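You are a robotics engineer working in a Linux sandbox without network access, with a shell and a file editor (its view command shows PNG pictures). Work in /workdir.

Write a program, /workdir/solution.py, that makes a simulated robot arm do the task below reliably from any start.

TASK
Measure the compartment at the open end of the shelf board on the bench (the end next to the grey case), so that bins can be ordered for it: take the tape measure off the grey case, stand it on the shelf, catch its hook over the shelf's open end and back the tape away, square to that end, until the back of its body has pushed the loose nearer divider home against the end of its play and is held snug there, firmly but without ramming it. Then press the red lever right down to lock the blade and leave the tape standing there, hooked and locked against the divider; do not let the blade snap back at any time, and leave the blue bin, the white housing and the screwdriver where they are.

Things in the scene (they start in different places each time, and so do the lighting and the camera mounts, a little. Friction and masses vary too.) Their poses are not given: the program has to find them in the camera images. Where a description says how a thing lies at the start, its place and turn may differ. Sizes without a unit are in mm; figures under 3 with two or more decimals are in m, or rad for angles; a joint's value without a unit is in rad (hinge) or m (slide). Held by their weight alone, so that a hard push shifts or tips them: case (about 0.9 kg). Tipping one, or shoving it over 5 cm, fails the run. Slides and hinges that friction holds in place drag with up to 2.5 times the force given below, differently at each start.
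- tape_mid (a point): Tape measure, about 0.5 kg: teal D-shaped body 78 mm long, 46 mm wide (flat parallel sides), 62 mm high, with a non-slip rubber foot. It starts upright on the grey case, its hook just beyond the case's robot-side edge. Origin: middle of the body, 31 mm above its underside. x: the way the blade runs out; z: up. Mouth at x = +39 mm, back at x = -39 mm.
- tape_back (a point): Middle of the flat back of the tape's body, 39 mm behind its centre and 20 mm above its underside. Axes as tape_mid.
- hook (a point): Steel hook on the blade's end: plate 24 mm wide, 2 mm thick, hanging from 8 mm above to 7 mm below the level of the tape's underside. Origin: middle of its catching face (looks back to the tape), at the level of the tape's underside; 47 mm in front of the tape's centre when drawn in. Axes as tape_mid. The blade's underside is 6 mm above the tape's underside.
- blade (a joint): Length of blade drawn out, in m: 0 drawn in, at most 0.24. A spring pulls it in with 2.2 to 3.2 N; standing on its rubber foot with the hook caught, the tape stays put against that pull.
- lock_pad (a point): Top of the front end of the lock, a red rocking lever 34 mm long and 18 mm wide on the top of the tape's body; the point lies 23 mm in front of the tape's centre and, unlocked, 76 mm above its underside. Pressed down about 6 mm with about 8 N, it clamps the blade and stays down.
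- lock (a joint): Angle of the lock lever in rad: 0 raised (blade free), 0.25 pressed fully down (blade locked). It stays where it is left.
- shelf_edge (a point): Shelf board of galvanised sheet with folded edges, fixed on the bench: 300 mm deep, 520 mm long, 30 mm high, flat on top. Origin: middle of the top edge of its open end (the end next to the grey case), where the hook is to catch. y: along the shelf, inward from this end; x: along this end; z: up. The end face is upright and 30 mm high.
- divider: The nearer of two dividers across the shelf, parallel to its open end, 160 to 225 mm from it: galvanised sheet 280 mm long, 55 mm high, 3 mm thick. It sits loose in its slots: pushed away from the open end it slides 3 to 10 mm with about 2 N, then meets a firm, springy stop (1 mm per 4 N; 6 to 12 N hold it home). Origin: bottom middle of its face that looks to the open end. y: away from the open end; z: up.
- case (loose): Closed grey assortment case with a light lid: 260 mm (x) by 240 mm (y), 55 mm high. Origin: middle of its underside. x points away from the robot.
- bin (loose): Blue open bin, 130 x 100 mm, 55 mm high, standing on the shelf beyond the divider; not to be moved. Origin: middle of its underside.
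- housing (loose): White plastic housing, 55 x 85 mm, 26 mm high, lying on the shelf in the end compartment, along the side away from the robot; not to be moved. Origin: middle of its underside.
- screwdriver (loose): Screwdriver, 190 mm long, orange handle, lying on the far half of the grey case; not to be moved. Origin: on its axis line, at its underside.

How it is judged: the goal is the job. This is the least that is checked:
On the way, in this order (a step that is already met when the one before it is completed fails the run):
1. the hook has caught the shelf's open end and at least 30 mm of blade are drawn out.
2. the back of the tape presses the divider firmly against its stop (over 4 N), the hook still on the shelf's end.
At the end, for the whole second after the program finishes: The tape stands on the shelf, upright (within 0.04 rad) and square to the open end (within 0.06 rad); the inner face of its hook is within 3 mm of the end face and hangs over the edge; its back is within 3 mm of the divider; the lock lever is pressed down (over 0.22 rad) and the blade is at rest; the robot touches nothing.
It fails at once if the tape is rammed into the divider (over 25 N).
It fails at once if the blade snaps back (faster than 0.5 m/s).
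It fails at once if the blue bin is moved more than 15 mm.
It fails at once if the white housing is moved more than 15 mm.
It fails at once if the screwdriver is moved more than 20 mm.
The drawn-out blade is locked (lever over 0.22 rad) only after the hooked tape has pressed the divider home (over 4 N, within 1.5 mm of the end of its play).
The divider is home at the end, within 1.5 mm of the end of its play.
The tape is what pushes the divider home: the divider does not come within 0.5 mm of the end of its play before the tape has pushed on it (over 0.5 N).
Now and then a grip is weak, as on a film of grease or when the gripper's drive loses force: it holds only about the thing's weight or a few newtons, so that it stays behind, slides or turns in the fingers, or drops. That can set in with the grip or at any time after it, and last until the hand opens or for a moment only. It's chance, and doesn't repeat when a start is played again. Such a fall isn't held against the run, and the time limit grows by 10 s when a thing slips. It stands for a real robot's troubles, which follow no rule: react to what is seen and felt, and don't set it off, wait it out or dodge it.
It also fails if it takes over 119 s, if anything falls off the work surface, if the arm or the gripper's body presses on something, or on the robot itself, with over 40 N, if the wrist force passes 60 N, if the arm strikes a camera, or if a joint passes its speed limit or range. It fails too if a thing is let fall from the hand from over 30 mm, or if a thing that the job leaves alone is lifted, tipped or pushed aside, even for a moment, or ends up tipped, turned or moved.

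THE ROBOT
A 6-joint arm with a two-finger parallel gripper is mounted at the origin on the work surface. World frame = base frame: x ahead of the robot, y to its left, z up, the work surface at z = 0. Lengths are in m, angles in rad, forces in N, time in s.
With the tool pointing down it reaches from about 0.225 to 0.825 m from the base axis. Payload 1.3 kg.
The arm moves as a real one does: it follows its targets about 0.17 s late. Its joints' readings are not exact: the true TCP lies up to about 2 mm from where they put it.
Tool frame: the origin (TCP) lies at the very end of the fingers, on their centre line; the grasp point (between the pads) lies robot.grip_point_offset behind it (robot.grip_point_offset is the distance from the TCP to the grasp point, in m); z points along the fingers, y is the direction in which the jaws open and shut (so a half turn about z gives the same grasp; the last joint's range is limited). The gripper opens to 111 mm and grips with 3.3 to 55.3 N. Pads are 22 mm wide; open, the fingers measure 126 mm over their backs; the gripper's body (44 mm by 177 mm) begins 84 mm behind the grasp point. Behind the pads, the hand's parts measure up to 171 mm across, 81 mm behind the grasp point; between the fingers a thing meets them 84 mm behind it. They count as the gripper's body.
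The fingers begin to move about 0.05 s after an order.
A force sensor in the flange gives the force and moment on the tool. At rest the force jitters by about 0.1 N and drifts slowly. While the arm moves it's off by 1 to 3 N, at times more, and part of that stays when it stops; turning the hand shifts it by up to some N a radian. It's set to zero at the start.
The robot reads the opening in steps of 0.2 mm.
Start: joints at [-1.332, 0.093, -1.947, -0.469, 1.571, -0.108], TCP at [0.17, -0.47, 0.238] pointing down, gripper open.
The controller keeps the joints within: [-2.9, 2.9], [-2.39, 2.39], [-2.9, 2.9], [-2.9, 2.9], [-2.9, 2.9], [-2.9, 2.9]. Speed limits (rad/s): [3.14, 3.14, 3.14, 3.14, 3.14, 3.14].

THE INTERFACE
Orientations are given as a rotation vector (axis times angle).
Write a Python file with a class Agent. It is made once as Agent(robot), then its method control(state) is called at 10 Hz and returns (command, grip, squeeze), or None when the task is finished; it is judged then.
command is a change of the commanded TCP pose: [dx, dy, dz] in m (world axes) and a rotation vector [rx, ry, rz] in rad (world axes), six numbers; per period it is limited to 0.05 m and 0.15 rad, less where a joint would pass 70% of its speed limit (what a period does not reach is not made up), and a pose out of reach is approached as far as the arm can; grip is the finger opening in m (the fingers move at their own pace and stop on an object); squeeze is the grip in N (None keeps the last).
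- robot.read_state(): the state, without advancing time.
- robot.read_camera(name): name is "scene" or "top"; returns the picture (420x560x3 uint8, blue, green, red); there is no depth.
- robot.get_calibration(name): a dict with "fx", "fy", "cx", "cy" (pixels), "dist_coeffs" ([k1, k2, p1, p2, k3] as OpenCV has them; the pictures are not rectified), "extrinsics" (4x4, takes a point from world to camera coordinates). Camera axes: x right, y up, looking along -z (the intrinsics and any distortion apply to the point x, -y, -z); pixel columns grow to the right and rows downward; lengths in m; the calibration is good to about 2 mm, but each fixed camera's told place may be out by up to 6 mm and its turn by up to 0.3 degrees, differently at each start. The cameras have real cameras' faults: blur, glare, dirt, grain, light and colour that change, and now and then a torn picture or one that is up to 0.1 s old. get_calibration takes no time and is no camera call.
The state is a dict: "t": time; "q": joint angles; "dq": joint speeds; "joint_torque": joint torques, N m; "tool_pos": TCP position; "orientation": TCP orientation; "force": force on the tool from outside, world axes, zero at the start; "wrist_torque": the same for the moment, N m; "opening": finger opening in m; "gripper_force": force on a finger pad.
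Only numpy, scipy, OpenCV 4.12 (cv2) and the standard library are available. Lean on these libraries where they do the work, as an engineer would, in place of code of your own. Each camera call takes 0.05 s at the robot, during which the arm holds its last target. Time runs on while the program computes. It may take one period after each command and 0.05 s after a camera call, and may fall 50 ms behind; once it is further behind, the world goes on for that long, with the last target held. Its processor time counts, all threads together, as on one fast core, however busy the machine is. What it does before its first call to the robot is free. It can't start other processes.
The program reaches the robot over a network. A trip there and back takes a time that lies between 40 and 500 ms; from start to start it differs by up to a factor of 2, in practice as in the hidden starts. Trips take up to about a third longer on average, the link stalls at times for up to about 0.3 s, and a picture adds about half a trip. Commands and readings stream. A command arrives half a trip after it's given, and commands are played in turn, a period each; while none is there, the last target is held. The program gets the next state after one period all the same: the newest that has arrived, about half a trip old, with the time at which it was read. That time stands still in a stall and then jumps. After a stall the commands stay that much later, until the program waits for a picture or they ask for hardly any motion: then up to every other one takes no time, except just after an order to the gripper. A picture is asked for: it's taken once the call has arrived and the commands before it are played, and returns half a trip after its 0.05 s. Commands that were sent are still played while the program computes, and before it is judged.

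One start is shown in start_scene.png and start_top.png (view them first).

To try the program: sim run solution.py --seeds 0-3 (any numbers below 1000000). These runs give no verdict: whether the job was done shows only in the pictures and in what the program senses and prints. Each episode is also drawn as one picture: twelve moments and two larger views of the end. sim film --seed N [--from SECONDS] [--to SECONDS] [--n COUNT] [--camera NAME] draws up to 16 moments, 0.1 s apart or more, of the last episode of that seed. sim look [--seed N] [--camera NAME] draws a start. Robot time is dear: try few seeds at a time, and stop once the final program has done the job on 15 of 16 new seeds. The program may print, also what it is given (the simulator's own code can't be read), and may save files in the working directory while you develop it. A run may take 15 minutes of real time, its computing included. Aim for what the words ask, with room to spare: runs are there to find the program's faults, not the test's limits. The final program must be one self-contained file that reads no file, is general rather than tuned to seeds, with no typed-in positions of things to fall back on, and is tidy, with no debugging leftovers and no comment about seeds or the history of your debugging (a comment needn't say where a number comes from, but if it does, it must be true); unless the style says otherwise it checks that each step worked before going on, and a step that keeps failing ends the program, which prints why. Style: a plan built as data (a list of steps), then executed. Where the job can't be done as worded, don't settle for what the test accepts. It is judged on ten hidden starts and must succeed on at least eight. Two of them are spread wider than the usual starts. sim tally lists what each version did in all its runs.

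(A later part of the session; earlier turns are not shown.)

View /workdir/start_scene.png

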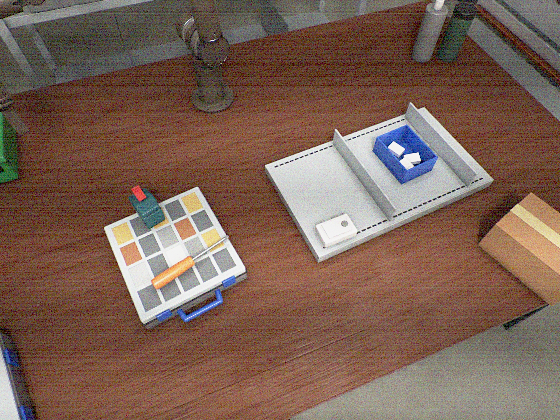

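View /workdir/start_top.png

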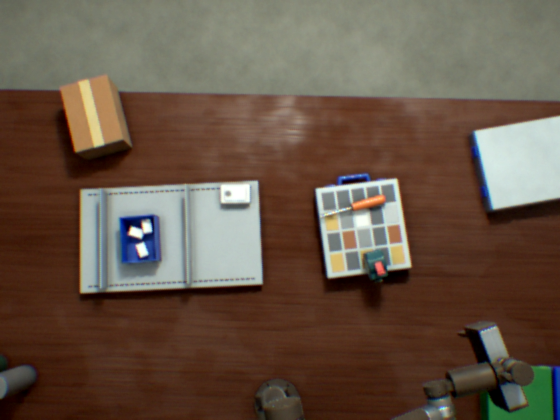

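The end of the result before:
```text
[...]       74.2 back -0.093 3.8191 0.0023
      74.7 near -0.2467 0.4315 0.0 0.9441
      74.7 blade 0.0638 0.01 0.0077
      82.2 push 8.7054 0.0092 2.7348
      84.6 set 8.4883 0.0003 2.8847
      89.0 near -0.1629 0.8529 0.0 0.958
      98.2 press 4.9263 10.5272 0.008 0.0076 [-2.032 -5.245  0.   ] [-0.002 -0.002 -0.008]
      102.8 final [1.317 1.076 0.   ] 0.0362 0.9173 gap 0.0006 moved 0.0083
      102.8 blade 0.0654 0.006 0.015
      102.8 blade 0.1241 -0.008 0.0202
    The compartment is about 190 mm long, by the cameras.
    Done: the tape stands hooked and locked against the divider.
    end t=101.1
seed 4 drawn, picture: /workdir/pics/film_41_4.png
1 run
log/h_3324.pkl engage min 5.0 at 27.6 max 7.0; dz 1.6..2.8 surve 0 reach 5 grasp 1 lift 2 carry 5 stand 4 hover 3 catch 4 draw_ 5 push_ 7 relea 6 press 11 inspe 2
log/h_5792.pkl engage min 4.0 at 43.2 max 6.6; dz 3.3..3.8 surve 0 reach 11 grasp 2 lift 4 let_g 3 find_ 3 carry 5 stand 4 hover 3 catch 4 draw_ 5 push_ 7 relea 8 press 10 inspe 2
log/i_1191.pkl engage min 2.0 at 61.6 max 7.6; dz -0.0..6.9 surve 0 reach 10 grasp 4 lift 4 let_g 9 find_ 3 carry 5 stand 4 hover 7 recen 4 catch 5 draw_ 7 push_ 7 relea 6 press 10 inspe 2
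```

```bash
cd /workdir && cat plot.py; python3 - <<'E'
from plot import load
import numpy as np
np.set_printoptions(precision=1,suppress=True,linewidth=200)
o=load('log/i_1191.pkl'); info=[e for e in o if e[0]=='info'][0][1]
from scipy.spatial.transform import Rotation as R
S=R.from_rotvec([0,0,info['shelf'][1]])
for e in o:
    if e[0]!='st': continue
    _,tag,st,p,h=e
    if 33<st['t']<38 or 56<st['t']<64:
        L=S.inv().apply(st['tool_pos']-info['shelf'][0])*1e3; C=S.inv().apply(p-info['shelf'][0])*1e3
        side=S.inv().apply(np.cross([0,0,1],st['wrist_torque'])/.185)
        print('%.2f %-10s'%(st['t'],tag),L,C,'F',st['force'],'side',side[:2],'op %.1f gf %.1f'%(st['opening']*1e3,st['gripper_force']))
E
```

```bash
cd /workdir && python3 - <<'E'
from plot import load
import numpy as np
np.set_printoptions(precision=1,suppress=True,linewidth=200)
o=load('log/h_5792.pkl')
for e in o:
    if e[0]!='st': continue
    _,tag,st,p,h=e
    if 8<st['t']<17:
        print('%.2f %-10s'%(st['t'],tag),st['tool_pos']*1e3,p*1e3,'F',st['force'],'op %.1f gf %.1f'%(st['opening']*1e3,st['gripper_force']))
E
```

```text
import pickle,sys,numpy as np,cv2
def load(f):
    o=[];h=open(f,'rb')
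    try:
        while 1:o.append(pickle.load(h))
    except Exception:pass
    return o
if __name__=='__main__':
    np.set_printoptions(precision=2,suppress=True,linewidth=200)
    o=load(sys.argv[1]); k=int(sys.argv[2]); tags=sys.argv[3:]
    for i,e in enumerate([e for e in o if e[0]=='st']):
        _,tag,st,p,h=e[:5]
        if i%k==0 and (not tags or tag in tags): print('%-6s %.2f'%(tag,st['t']),p*1e3,(st['tool_pos']-p)*1e3,st['force'],st['wrist_torque']*100,'%.1f %.1f'%(st['opening']*1e3,st['gripper_force']))
33.12 stand      [-24.4  24.6  15.2] [-25.  26.  12.] F [-0.2  2.9  5.9] side [-6.8  0. ] op 46.2 gf 3.3
33.23 stand      [-24.5  24.8  14.7] [-25.  26.  12.] F [-0.1  2.7  5.7] side [-6.8  0. ] op 46.2 gf 3.3
33.32 stand      [-24.5  24.8  14.4] [-25.  26.  12.] F [0.5 2.7 5.9] side [-6.7  0.1] op 46.2 gf 3.3
33.42 stand      [-24.5  24.9  14.3] [-25.  26.  12.] F [0.4 3.2 5.4] side [-6.7  0.1] op 46.2 gf 3.3
33.52 stand      [-24.4  24.9  14.3] [-25.  26.  12.] F [0.7 3.  5.8] side [-6.7  0.1] op 46.2 gf 3.3
33.59 stand      [-24.4  24.9  14.3] [-25.  26.  12.] F [0.3 3.2 5.3] side [-6.7  0. ] op 46.2 gf 3.3
33.73 stand      [-24.4  24.9  14.3] [-25.  26.  12.] F [0.4 3.3 5.5] side [-6.7  0.1] op 46.2 gf 3.3
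33.82 stand      [-24.4  24.9  14.3] [-25.  26.  12.] F [0.1 2.7 5.7] side [-6.7  0.1] op 46.2 gf 3.3
33.84 stand      [-24.3  24.9  14.3] [-25.  26.  12.] F [-4.3  3.6 14.5] side [-12.   0.] op 45.7 gf 45.0
33.84 stand      [-24.3  24.9  14.3] [-25.  26.  12.] F [-4.3  3.6 14.5] side [-12.   0.] op 45.7 gf 45.0
34.12 stand      [-24.3  24.9  14.4] [-25.  26.  12.] F [0.5 2.8 5.4] side [-6.   0.1] op 45.7 gf 45.0
34.23 hover      [-24.3  24.9  14.4] [-25.   26.   12.4] F [0.6 2.7 5.2] side [-5.9  0. ] op 45.7 gf 45.0
34.87 hover      [-24.3  24.9  14.4] [-25.   26.   13.6] F [0.3 2.8 5.1] side [-6.   0.1] op 45.7 gf 45.0
34.95 hover      [-24.3  24.9  14.4] [-25.   26.   15.3] F [0.5 3.  5.4] side [-6.   0.1] op 45.7 gf 45.0
35.07 hover      [-24.3  24.9  14.4] [-25.   26.   17.4] F [0.3 3.  5.2] side [-6.   0.1] op 45.7 gf 45.0
35.16 hover      [-24.3  24.9  14.4] [-25.   26.   19.4] F [0.6 3.2 5.2] side [-5.9  0.1] op 45.7 gf 45.0
35.25 hover      [-24.3  24.9  14.4] [-25.   26.   21.2] F [0.7 2.8 5.2] side [-6.  0.] op 45.7 gf 45.0
35.36 hover      [-24.3  24.9  14.4] [-25.   26.   22.3] F [0.7 2.9 5. ] side [-6.  -0.3] op 45.7 gf 45.0
35.45 hover      [-24.3  24.9  14.4] [-25.   26.   22.8] F [1.6 2.6 4.9] side [-3.9 -0.5] op 45.7 gf 45.0
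35.56 hover      [-24.3  24.9  14.4] [-25.   26.   22.8] F [ 8.1  1.3 -0.1] side [ 3.7 -1. ] op 45.7 gf 45.0
35.62 hover      [-25.2  25.1  14.5] [-25.   26.   22.8] F [10.1  1.1 -1.3] side [ 5.2 -1.4] op 45.7 gf 45.0
35.73 hover      [-27.5  26.2  14.8] [-25.   26.   22.8] F [ 8.6  2.  -4.4] side [ 2.8 -0.9] op 45.7 gf 45.0
35.87 hover      [-29.   27.7  16.3] [-25.   26.   22.5] F [ 6.5  2.4 -6.3] side [1.  0.2] op 45.7 gf 45.0
35.95 hover      [-28.2  27.8  18.6] [-25.   26.   21.9] F [ 7.2  2.4 -5.6] side [1.3 0.5] op 45.7 gf 45.0
36.03 hover      [-28.3  27.3  19.5] [-25.   26.   20.9] F [ 7.7  3.2 -6.6] side [1.1 0.6] op 45.7 gf 45.0
36.14 hover      [-27.9  26.3  20.4] [-25.   26.   19.8] F [ 6.9  2.9 -6.3] side [0.9 0.3] op 45.7 gf 45.0
36.23 hover      [-26.3  26.1  22. ] [-25.   26.   18.6] F [ 6.3  3.1 -5.9] side [0.5 0.5] op 45.7 gf 45.0
36.37 hover      [-26.2  26.   22.1] [-25.   26.   17.6] F [ 6.6  3.2 -5.6] side [0.4 0.7] op 45.7 gf 45.0
36.46 hover      [-26.1  26.   22.2] [-25.  26.  17.] F [ 6.4  2.9 -6.3] side [0.6 0.6] op 45.7 gf 45.0
36.52 hover      [-26.1  26.   22.2] [-25.   26.   16.8] F [ 6.6  3.2 -6.2] side [0.8 0.6] op 45.7 gf 45.0
36.62 hover      [-25.8  25.7  22.3] [-25.   26.   16.8] F [ 6.5  2.9 -6.3] side [0.9 0.3] op 45.7 gf 45.0
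36.74 hover      [-24.3  25.3  23.4] [-25.   26.   16.8] F [ 6.8  2.4 -6.6] side [1.  0.4] op 45.7 gf 45.0
36.85 hover      [-23.9  25.2  22.4] [-25.   26.   16.8] F [ 7.1  2.7 -6.1] side [1.1 0.3] op 45.7 gf 45.0
36.95 hover      [-23.6  25.1  21.8] [-25.   26.   16.8] F [1.2 2.4 2.9] side [-6.4  0.8] op 45.7 gf 45.0
37.02 hover      [-23.6  24.9  21.6] [-25.   26.   16.8] F [-1.5  2.2  6.6] side [-10.    0.9] op 45.7 gf 45.0
37.17 hover      [-23.6  24.9  21.4] [-25.   26.   16.8] F [-3.3  1.8  6.9] side [-11.6   0.9] op 45.7 gf 45.0
37.27 let_go     [-23.6  24.9  21.4] [-24.7  25.7  16.8] F [-3.5  2.2  7.6] side [-11.7   0.9] op 45.7 gf 45.0
37.27 let_go     [-23.6  24.9  21.4] [-23.9  25.2  16.8] F [-3.5  2.2  7.6] side [-11.7   0.9] op 45.7 gf 45.0
37.27 let_go     [-23.6  24.9  21.4] [-23.6  24.9  16.8] F [-3.5  2.2  7.6] side [-11.7   0.9] op 45.7 gf 45.0
37.57 let_go     [-23.6  24.9  21.4] [-23.6  24.9  16.8] F [-3.   2.2  7.1] side [-11.6   1. ] op 45.7 gf 45.0
37.65 let_go     [-22.7  23.7  20.8] [-23.6  24.9  16.8] F [ 6.3  2.4 -2.4] side [1.2 0.5] op 46.2 gf 3.3
37.69 let_go     [-22.6  23.7  20.8] [-23.6  24.9  16.8] F [ 5.4  2.4 -1. ] side [-1.   0.4] op 46.2 gf 3.3
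37.87 let_go     [-22.6  23.8  20.1] [-23.6  24.9  16.8] F [2.4 2.4 4.2] side [-4.4  0.3] op 46.2 gf 3.3
37.97 let_go     [-22.6  23.8  19.7] [-23.6  24.9  16.8] F [1.  2.4 4.3] side [-5.5  0.2] op 46.2 gf 3.3
56.08 recentre   [-22.7 116.7  14.5] [-22.6 102.2  13.4] F [ 6.8  2.7 -0.5] side [1.  0.6] op 76.0 gf 0.0
56.17 recentre   [-22.7 116.3  14.4] [-22.6  99.6  13.1] F [7.  3.2 0.2] side [1.1 0.7] op 76.0 gf 0.0
56.27 recentre   [-23.5 114.6  13.6] [-22.7  98.6  13. ] F [6.9 2.6 0.2] side [1.  0.7] op 76.0 gf 0.0
56.30 recentre   [-23.6 113.8  13.3] [-22.7  98.6  13. ] F [7.  3.3 0.1] side [1.1 0.7] op 76.0 gf 0.0
56.50 recentre   [-23.9 107.   12. ] [-22.7  98.6  13. ] F [ 7.1  3.  -0.1] side [1.2 0.7] op 76.0 gf 0.0
56.57 recentre   [-23.8 104.2  11.7] [-22.7  98.6  13. ] F [ 7.1  2.7 -0.2] side [1.1 0.6] op 76.0 gf 0.0
56.65 recentre   [-23.4 101.6  11.6] [-22.7  98.6  13. ] F [6.9 2.8 0.1] side [1.1 0.6] op 76.0 gf 0.0
56.74 recentre   [-23.   99.3  11.5] [-22.7  98.6  13. ] F [ 7.7  2.7 -0.4] side [1.2 0.6] op 76.0 gf 0.0
56.88 recentre   [-23.1  97.2  11.1] [-22.7  98.6  13. ] F [ 6.9  2.6 -0.1] side [1.  0.6] op 76.0 gf 0.0
56.99 recentre   [-23.2  97.1  11. ] [-22.7  98.6  13. ] F [ 7.   3.2 -0. ] side [1.1 0.7] op 76.0 gf 0.0
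57.10 grasp      [-23.2  97.   11. ] [-22.7  98.6  13. ] F [ 7.2  3.1 -0. ] side [1.1 0.7] op 76.0 gf 0.0
57.20 grasp      [-23.   97.   11.7] [-22.7  98.6  13. ] F [6.9 2.7 0.6] side [1.1 0.6] op 76.0 gf 0.0
57.30 grasp      [-22.9  97.1  12.3] [-22.7  98.6  13. ] F [ 6.7  2.8 -0.1] side [1.  0.6] op 76.0 gf 0.0
57.39 grasp      [-22.8  97.   12.7] [-22.7  98.6  13. ] F [ 7.2  2.5 -0.1] side [1.1 0.6] op 76.0 gf 0.0
57.49 grasp      [-22.8  97.   12.8] [-22.7  98.6  13. ] F [ 7.1  2.8 -0.5] side [1.1 0.7] op 74.3 gf 0.0
57.52 grasp      [-22.8  97.   12.9] [-22.7  98.6  13. ] F [ 7.2  2.6 -0.6] side [1.1 0.7] op 70.7 gf 0.0
57.67 grasp      [-22.7  97.   13. ] [-22.7  98.6  13. ] F [ 6.8  2.7 -0.3] side [1.  0.6] op 48.4 gf 0.0
57.80 grasp      [-22.5  96.8  13. ] [-22.7  98.6  13. ] F [ 8.5  2.9 -1.2] side [1.9 0.6] op 45.7 gf 45.0
57.90 grasp      [-22.5  96.8  13.1] [-22.7  98.6  13. ] F [ 8.6  2.8 -1.3] side [2.3 0.8] op 45.7 gf 45.0
57.98 hover      [-22.5  96.8  13.1] [-22.7  98.6  13.6] F [ 8.7  2.9 -1.4] side [2.3 0.7] op 45.7 gf 45.0
58.10 hover      [-22.5  96.8  13.1] [-22.7  98.6  14.8] F [ 8.1  2.5 -1.3] side [2.5 0.5] op 45.7 gf 45.0
58.18 hover      [-22.5  96.8  13.1] [-22.7  98.6  15.5] F [ 8.4  2.  -1.1] side [2.6 0.4] op 45.7 gf 45.0
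58.28 hover      [-22.5  96.8  13.1] [-22.7  98.6  15.5] F [ 8.4  1.8 -1.3] side [2.7 0.3] op 45.7 gf 45.0
58.38 hover      [-22.5  96.8  13.1] [-22.7  98.6  15.5] F [ 8.8  1.5 -1.4] side [2.7 0.2] op 45.7 gf 45.0
58.45 hover      [-22.5  96.8  13.1] [-22.7  98.6  15.5] F [ 8.3  1.5 -1.3] side [2.7 0.2] op 45.7 gf 45.0
58.60 hover      [-23.1  96.7  13.1] [-22.7  98.6  15.5] F [ 9.3  0.  -5. ] side [ 4.1 -1.5] op 45.7 gf 45.0
58.70 hover      [-24.1  97.3  13.1] [-22.7  98.6  15.5] F [ 8.   0.3 -5.6] side [ 3.1 -2.6] op 45.7 gf 45.0
58.78 hover      [-24.3  98.8  13.7] [-22.7  98.6  15.5] F [ 8.2  0.6 -5. ] side [ 2.8 -2.1] op 45.7 gf 45.0
58.88 hover      [-24.3  98.6  13.9] [-22.7  98.6  15.5] F [ 8.2  0.4 -5.7] side [ 3.  -2.1] op 45.7 gf 45.0
58.99 catch_hook [-24.2  98.3  14.2] [-22.7  98.6  15.5] F [ 8.   0.6 -5.9] side [ 3. -2.] op 45.7 gf 45.0
59.10 catch_hook [-24.1  98.   14.3] [-22.7  98.6  15.5] F [ 8.   0.4 -6.3] side [ 3.  -1.8] op 45.7 gf 45.0
59.17 catch_hook [-24.1  97.9  14.3] [-22.7  98.6  15.5] F [ 8.   0.4 -6.3] side [ 2.9 -1.9] op 45.7 gf 45.0
59.28 catch_hook [-24.1  97.8  14.4] [-22.7  98.6  15.5] F [ 7.8  0.9 -6.5] side [ 2.9 -1.7] op 45.7 gf 45.0
59.40 catch_hook [-23.9 100.3  16. ] [-22.7  98.6  15.5] F [ 5.1  1.8 -2.4] side [-0.4 -0.5] op 45.9 gf 36.6
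59.49 catch_hook [-23.9 100.7  16.3] [-22.7  98.6  15.5] F [ 5.9  2.7 -2.7] side [0.2 0.2] op 45.9 gf 36.2
59.60 catch_hook [-23.9 100.7  16.3] [-22.7  98.6  15.5] F [ 6.3  2.8 -3.1] side [0.3 0.2] op 45.9 gf 36.2
59.68 draw_blade [-23.9 100.7  16.3] [-22.7 100.6  15.1] F [ 6.4  2.6 -3.4] side [0.3 0.2] op 45.9 gf 36.2
60.25 draw_blade [-23.9 100.7  16.3] [-22.7 102.6  15.1] F [ 4.9  2.7 -2.8] side [-1.2  0. ] op 45.9 gf 36.2
60.37 draw_blade [-23.9 100.7  16.3] [-22.7 104.6  15.1] F [ 4.1  2.2 -2.8] side [-1.9 -0.1] op 45.9 gf 36.2
60.48 draw_blade [-23.7 100.7  16.4] [-22.7 106.6  15.1] F [ 4.4  2.7 -3.2] side [-1.6 -0. ] op 45.9 gf 36.2
60.58 draw_blade [-23.4 100.6  16.6] [-22.7 108.6  15.1] F [ 4.2  2.4 -2.7] side [-1.8 -0.2] op 45.9 gf 36.2
60.68 draw_blade [-23.  100.4  16.8] [-22.7 110.6  15.1] F [ 4.   2.9 -3.3] side [-1.6  0.1] op 45.9 gf 36.2
60.78 draw_blade [-22.6 100.4  17.2] [-22.7 112.6  15.1] F [ 3.2  1.8 -2.4] side [-2.8 -0.5] op 45.9 gf 36.2
60.88 draw_blade [-22.6 101.1  17.4] [-22.7 114.6  15.1] F [ 2.1  0.8 -1.7] side [-4.2 -1.4] op 45.9 gf 36.2
60.98 draw_blade [-22.6 103.2  17.8] [-22.7 116.6  15.1] F [ 1.3  0.4 -1.1] side [-4.7 -1.5] op 45.9 gf 36.2
61.08 draw_blade [-22.5 105.6  18.2] [-22.7 118.6  15.1] F [ 1.3  1.4 -1.7] side [-4.9 -1.4] op 45.9 gf 36.2
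61.17 draw_blade [-22.5 107.5  18.5] [-22.7 120.6  15.1] F [ 1.4  1.2 -1.6] side [-5.  -1.4] op 45.9 gf 36.2
61.27 draw_blade [-22.5 109.4  18.9] [-22.7 120.6  15.1] F [ 1.8  1.6 -1.9] side [-5.  -1.3] op 45.9 gf 36.2
61.37 draw_blade [-22.5 111.4  19.2] [-22.7 120.6  15.1] F [ 0.9  1.3 -1.5] side [-5.2 -1.4] op 45.9 gf 36.2
61.48 draw_blade [-22.3 113.9  19.7] [-22.7 120.6  15.1] F [ 2.2  0.1 -1.8] side [-4.4 -1.3] op 45.9 gf 36.2
61.58 draw_blade [-22.1 115.9  19.9] [-22.7 120.6  15.1] F [0.6 0.  0.2] side [-6.2 -1.7] op 45.9 gf 36.2
61.67 draw_blade [-22.1 117.5  19.9] [-22.7 120.6  15.1] F [1.5 0.6 0.7] side [-5.9 -1.6] op 45.9 gf 36.2
61.76 draw_blade [-22.1 118.5  19.9] [-22.7 120.6  15.1] F [1.1 0.7 0. ] side [-5.9 -1.6] op 45.9 gf 36.2
61.88 draw_blade [-22.1 118.9  19.9] [-22.7 120.6  15.1] F [ 1.3  0.6 -0. ] side [-6.  -1.6] op 45.9 gf 36.2
61.98 draw_blade [-22.1 118.9  19.9] [-22.7 120.6  15.1] F [0.8 0.7 0.1] side [-6.  -1.6] op 45.9 gf 36.2
62.07 let_go     [-22.1 118.9  19.9] [-22.5 120.2  15.1] F [0.9 0.8 0. ] side [-6.  -1.6] op 45.9 gf 36.2
63.88 let_go     [-22.1 118.9  19.9] [-22.2 119.4  15.1] F [0.8 0.5 0.4] side [-6.  -1.6] op 45.9 gf 36.2
63.98 let_go     [-22.1 118.9  19.9] [-22.1 118.9  15.1] F [1.  0.3 0.4] side [-6.  -1.7] op 45.9 gf 36.2
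```

```text
8.08 reach      [ 456.4 -378.5   72.4] [ 456.9 -377.8   70. ] F [-1.7  2.7 -0.6] op 76.0 gf 0.0
8.17 reach      [ 456.4 -378.5   71.1] [ 456.9 -377.8   70. ] F [-2.7  3.4  0.1] op 76.0 gf 0.0
8.29 reach      [ 456.4 -378.6   70.4] [ 456.9 -377.8   70. ] F [-2.4  3.2  0.1] op 76.0 gf 0.0
8.35 reach      [ 456.4 -378.6   70.3] [ 456.9 -377.8   70. ] F [-3.2  3.  -0.2] op 76.0 gf 0.0
8.46 grasp      [ 456.4 -378.6   70.2] [ 456.9 -377.8   70. ] F [-2.6  3.4 -0.4] op 76.0 gf 0.0
8.57 grasp      [ 456.4 -378.5   70.1] [ 456.9 -377.8   70. ] F [-3.   3.5 -0.5] op 76.0 gf 0.0
8.65 grasp      [ 456.4 -378.5   70.1] [ 456.9 -377.8   70. ] F [-3.2  3.5 -0.2] op 76.0 gf 0.0
8.79 grasp      [ 456.4 -378.5   70.1] [ 456.9 -377.8   70. ] F [-3.   3.3 -0.1] op 76.0 gf 0.0
8.89 grasp      [ 456.4 -378.5   70. ] [ 456.9 -377.8   70. ] F [-2.7  3.5 -0.2] op 72.5 gf 0.0
8.99 grasp      [ 456.4 -378.5   70. ] [ 456.9 -377.8   70. ] F [-2.4  3.4 -0.2] op 58.9 gf 0.0
9.09 grasp      [ 456.  -379.9   70.4] [ 456.9 -377.8   70. ] F [-1.5  2.4 -0.3] op 45.7 gf 44.9
9.18 grasp      [ 456.  -380.1   70.4] [ 456.9 -377.8   70. ] F [-1.5  3.8  2.7] op 45.7 gf 44.8
9.28 lift       [ 456.  -380.    70.4] [ 456.9 -377.8   71.1] F [-1.2  3.   0.8] op 45.7 gf 44.9
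9.38 lift       [ 456.  -379.9   70.4] [ 456.9 -377.8   74.4] F [-0.9  2.5  0. ] op 45.7 gf 44.9
9.47 lift       [ 456.  -379.9   70.4] [ 456.9 -377.8   79.3] F [-0.5  2.4 -0.3] op 45.7 gf 44.9
9.57 lift       [ 456.  -379.9   70.4] [ 456.9 -377.8   85. ] F [-1.   2.  -0.3] op 45.7 gf 44.9
9.69 lift       [ 456.  -379.9   70.4] [ 456.9 -377.8   90.7] F [-0.3  1.8 -0.3] op 45.7 gf 44.9
9.79 lift       [ 456.  -379.9   70.4] [ 456.9 -377.8   95.6] F [ 0.8  0.4 -0.7] op 45.7 gf 44.9
9.87 lift       [ 455.8 -379.7   70.4] [ 456.9 -377.8   98.9] F [ 2.1 -0.5  1. ] op 45.7 gf 44.9
9.99 lift       [ 453.5 -377.6   70.3] [ 456.9 -377.8  100. ] F [ 1.1  0.7 -2.9] op 45.7 gf 44.9
10.05 lift       [ 451.5 -375.6   70.6] [ 456.9 -377.8  100. ] F [-1.8  2.2 -4.8] op 45.7 gf 44.9
10.18 lift       [ 448.9 -374.5   75.8] [ 456.9 -377.8  100. ] F [-1.6  4.7 -7.8] op 45.7 gf 44.9
10.28 lift       [ 451.6 -378.    85.8] [ 456.9 -377.8  100. ] F [-1.9  2.9 -6. ] op 45.7 gf 44.9
10.36 lift       [ 453.8 -378.8   92.6] [ 456.9 -377.8  100. ] F [-1.2  2.9 -7. ] op 45.7 gf 44.9
10.49 lift       [ 455.1 -377.9   97.1] [ 456.9 -377.8  100. ] F [-2.4  3.8 -7. ] op 45.7 gf 44.9
10.59 lift       [ 455.7 -377.9   98.6] [ 456.9 -377.8  100. ] F [-2.6  3.1 -6.5] op 45.7 gf 44.9
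10.68 lift       [ 455.9 -378.    99.1] [ 456.9 -377.8  100. ] F [-2.   3.1 -6.7] op 45.7 gf 44.9
10.78 lift       [ 456.  -378.2   99.4] [ 456.9 -377.8  100. ] F [-2.5  3.2 -6.6] op 45.7 gf 44.9
10.88 lift       [ 456.1 -378.3   99.6] [ 456.9 -377.8  100. ] F [-2.5  3.4 -6.7] op 45.7 gf 44.9
10.97 lift       [ 456.3 -378.5  100. ] [ 456.9 -377.8  100. ] F [-2.9  3.6 -5.1] op 45.7 gf 42.1
11.07 lift       [ 456.6 -379.4  101.1] [ 456.9 -377.8  100. ] F [-2.9  3.  -5.5] op 45.7 gf 39.5
11.20 lift       [ 457.1 -379.5  102.1] [ 456.9 -377.8  100. ] F [-3.   3.5 -3.6] op 45.7 gf 39.5
11.29 lift       [ 457.1 -379.6  102.1] [ 456.9 -377.8  100. ] F [-3.4  3.4 -3.5] op 45.7 gf 39.5
11.38 let_go     [ 457.1 -379.5  102.1] [ 456.9 -377.8   98. ] F [-3.7  3.6 -3.9] op 45.7 gf 39.5
13.34 let_go     [ 457.1 -379.5  102.1] [ 456.9 -377.8   96. ] F [-3.7  3.  -3.7] op 45.7 gf 39.5
13.42 let_go     [ 457.1 -379.5  102.1] [ 456.9 -377.8   94. ] F [-3.5  3.  -3.6] op 45.7 gf 39.5
13.47 let_go     [ 457.1 -379.5  102.1] [ 456.9 -377.8   92. ] F [-4.2  3.2 -3.8] op 45.7 gf 39.5
13.60 let_go     [ 457.3 -379.4  102.2] [ 456.9 -377.8   90. ] F [-3.3  2.9 -4.3] op 45.9 gf 8.0
13.71 let_go     [ 457.3 -379.4  102.2] [ 456.9 -377.8   88. ] F [-3.5  3.1 -4.3] op 45.9 gf 8.0
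13.82 let_go     [ 457.7 -379.6  102.2] [ 456.9 -377.8   86. ] F [-3.7  3.9 -5.1] op 45.9 gf 8.0
13.93 let_go     [ 458.7 -380.3  102.2] [ 456.9 -377.8   84. ] F [-7.4  7.5  1.9] op 45.9 gf 8.0
13.97 let_go     [ 459.1 -380.6  102.2] [ 456.9 -377.8   84. ] F [-8.2  8.9  4.7] op 45.9 gf 8.0
14.15 let_go     [ 460.8 -381.   101.6] [ 456.9 -377.8   84. ] F [-10.9  10.6  11. ] op 46.2 gf 8.1
14.23 let_go     [ 462.1 -380.3  100.5] [ 456.9 -377.8   84. ] F [-10.7   9.7  10.5] op 46.2 gf 8.1
14.33 let_go     [ 463.6 -379.6   99.2] [ 456.9 -377.8   84. ] F [-8.8  9.4 10.1] op 46.2 gf 8.1
14.42 let_go     [ 464.8 -379.2   98.2] [ 456.9 -377.8   84. ] F [-8.4  8.5 10.2] op 46.2 gf 8.1
14.54 let_go     [ 465.7 -378.9   97.4] [ 456.9 -377.8   84. ] F [-8.6  8.2 10.8] op 46.2 gf 8.1
14.64 let_go     [ 465.9 -378.8   97.2] [ 456.9 -377.8   84. ] F [-8.7  8.5 11.6] op 46.2 gf 8.1
14.75 let_go     [ 465.9 -378.8   97.2] [ 456.9 -377.8   84. ] F [-9.1  8.4 12. ] op 46.2 gf 8.1
14.85 let_go     [ 465.9 -378.8   97.2] [ 456.9 -377.8   84. ] F [-8.9  8.7 11.9] op 46.2 gf 8.1
14.93 let_go     [ 466.2 -378.9   97. ] [ 456.9 -377.8   84. ] F [-3.3  4.   2.1] op 46.8 gf 0.3
15.04 let_go     [ 464.8 -377.6   92.3] [ 456.9 -377.8   84. ] F [-1.7  3.2 -0.3] op 59.5 gf 0.0
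15.12 let_go     [ 463.1 -377.6   90.2] [ 456.9 -377.8   84. ] F [-1.4  3.2 -0.1] op 71.6 gf 0.0
15.24 let_go     [ 461.2 -377.    87.3] [ 456.9 -377.8   84. ] F [-2.3  3.  -0.1] op 75.6 gf 0.0
15.32 let_go     [ 459.6 -377.4   86. ] [ 456.9 -377.8   84. ] F [-2.1  3.3 -1. ] op 76.0 gf 0.0
15.45 let_go     [ 457.9 -378.1   84.9] [ 456.9 -377.8   84. ] F [-1.6  3.9 -0.5] op 76.0 gf 0.0
15.53 let_go     [ 457.2 -378.4   84.6] [ 456.9 -377.8   84. ] F [-1.7  3.1 -0.1] op 76.0 gf 0.0
15.64 let_go     [ 456.7 -378.7   84.3] [ 456.9 -377.8   84. ] F [-1.   2.7  0.1] op 76.0 gf 0.0
15.71 let_go     [ 456.5 -378.8   84.2] [ 456.9 -377.8   84. ] F [-1.1  3.2 -0.4] op 76.0 gf 0.0
15.84 let_go     [ 456.3 -378.8   84.1] [ 456.9 -377.8   84. ] F [-1.2  3.2 -0.5] op 76.0 gf 0.0
15.95 find_tape  [ 456.2 -378.8   84.1] [ 456.9 -377.8   87.3] F [-1.4  3.7 -0.4] op 76.0 gf 0.0
16.01 find_tape  [ 456.2 -378.8   84. ] [ 456.9 -377.8   96.4] F [-1.4  3.2 -0.1] op 76.0 gf 0.0
16.12 find_tape  [ 456.2 -378.8   84. ] [ 456.9 -377.8  109.7] F [-1.   3.4 -0.1] op 76.0 gf 0.0
16.24 find_tape  [ 456.2 -378.8   84. ] [ 456.9 -377.8  124.3] F [-1.4  3.6 -0.3] op 76.0 gf 0.0
16.34 find_tape  [ 456.1 -378.7   84. ] [ 456.9 -377.8  137.6] F [-1.3  3.1  0. ] op 76.0 gf 0.0
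16.42 find_tape  [ 455.8 -378.4   83.6] [ 456.9 -377.8  146.7] F [-1.5  3.6  0.3] op 76.0 gf 0.0
16.54 find_tape  [ 453.  -375.7   82.7] [ 456.9 -377.8  150. ] F [-1.5  2.4 -1.9] op 76.0 gf 0.0
16.63 find_tape  [ 452.7 -375.4   91. ] [ 453.9 -377.5  150.6] F [-2.3  3.5 -1.8] op 76.0 gf 0.0
16.74 find_tape  [ 454.2 -377.   107.4] [ 444.9 -376.7  152.4] F [-1.8  2.7 -0.5] op 76.0 gf 0.0
16.82 find_tape  [ 454.3 -377.1  118.8] [ 430.2 -375.4  155.2] F [-1.7  3.7 -1.1] op 76.0 gf 0.0
16.95 find_tape  [ 454.6 -377.3  133.9] [ 410.3 -373.6  159.1] F [-3.   3.4 -0.8] op 76.0 gf 0.0
```

```bash
cd /workdir && python3 - <<'E'
from plot import load
import numpy as np,glob
np.set_printoptions(precision=1,suppress=True,linewidth=200)
from scipy.spatial.transform import Rotation as R
for f in sorted(glob.glob('log/[d-i]_*.pkl')):
    o=load(f); info=[e for e in o if e[0]=='info'][0][1]; S=R.from_rotvec([0,0,info['shelf'][1]])
    st=[e for e in o if e[0]=='st']
    side=lambda s:S.inv().apply(np.cross([0,0,1],s['wrist_torque'])/.185)[1]
    g=[i for i,e in enumerate(st) if e[1]=='carry']
    if not g: continue
    un=np.mean([side(e[2]) for e in st[g[-1]-2:g[-1]+1]])
    r=[(un-side(e[2]),S.inv().apply(e[2]['tool_pos'])[1]*1e3) for e in st if e[1]=='release' and e[2]['gripper_force']>30 and e[2]['opening']>.04]
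    if r:
        r=np.array(r); print(f,r[::3,0],'dy %.1f'%(r[-1,1]-r[0,1]))
E
```

View /workdir/pics/film_40_9.png

```text
log/d_9621.pkl [10.2 10.2 10.2  9.9  9.   8.9  8.9  8.9  8.9  8.9  8.9] dy -0.2
log/e_9463.pkl [9.2 9.3 9.2 8.7 8.1 8. ] dy -0.3
log/f_1191.pkl [10.6 10.5 10.3  9.7] dy -0.4
log/f_4702.pkl [9.  8.9 8.9 8.5 7.5 7.5 7.5 7.5 7.5] dy -0.3
log/f_5621.pkl [10.5 10.6 10.3  9.9 10. ] dy -0.4
log/f_6272.pkl [9.6 9.6 9.3 9.2] dy -0.3
log/g_1191.pkl [10.8 10.8 10.8 10.   9.7  9.7  8.6  8.5  8.6  9. ] dy -0.6
log/g_5621.pkl [10.7 10.7 10.7 10.   9.8  9.8  9.2  8.8  9.2] dy -0.6
log/g_6272.pkl [11.5 11.5 11.5 10.2  9.8  9.7  9.   8.6  9.   9.3] dy -1.0
log/h_3324.pkl [12.7 12.7 12.7 12.4 10.9 10.5 10.5  9.7  9.3 10.8] dy -1.1
log/h_5792.pkl [12.2 12.2 12.2 10.4  9.6  9.6  9.4  8.3  8.   8.   8.1  8.3  8.4  8.5  8.4] dy -1.3
log/i_1191.pkl [11.2 11.1 11.1  9.7  9.5  9.4  8.2  8.   8.2  8.3] dy -0.9
```

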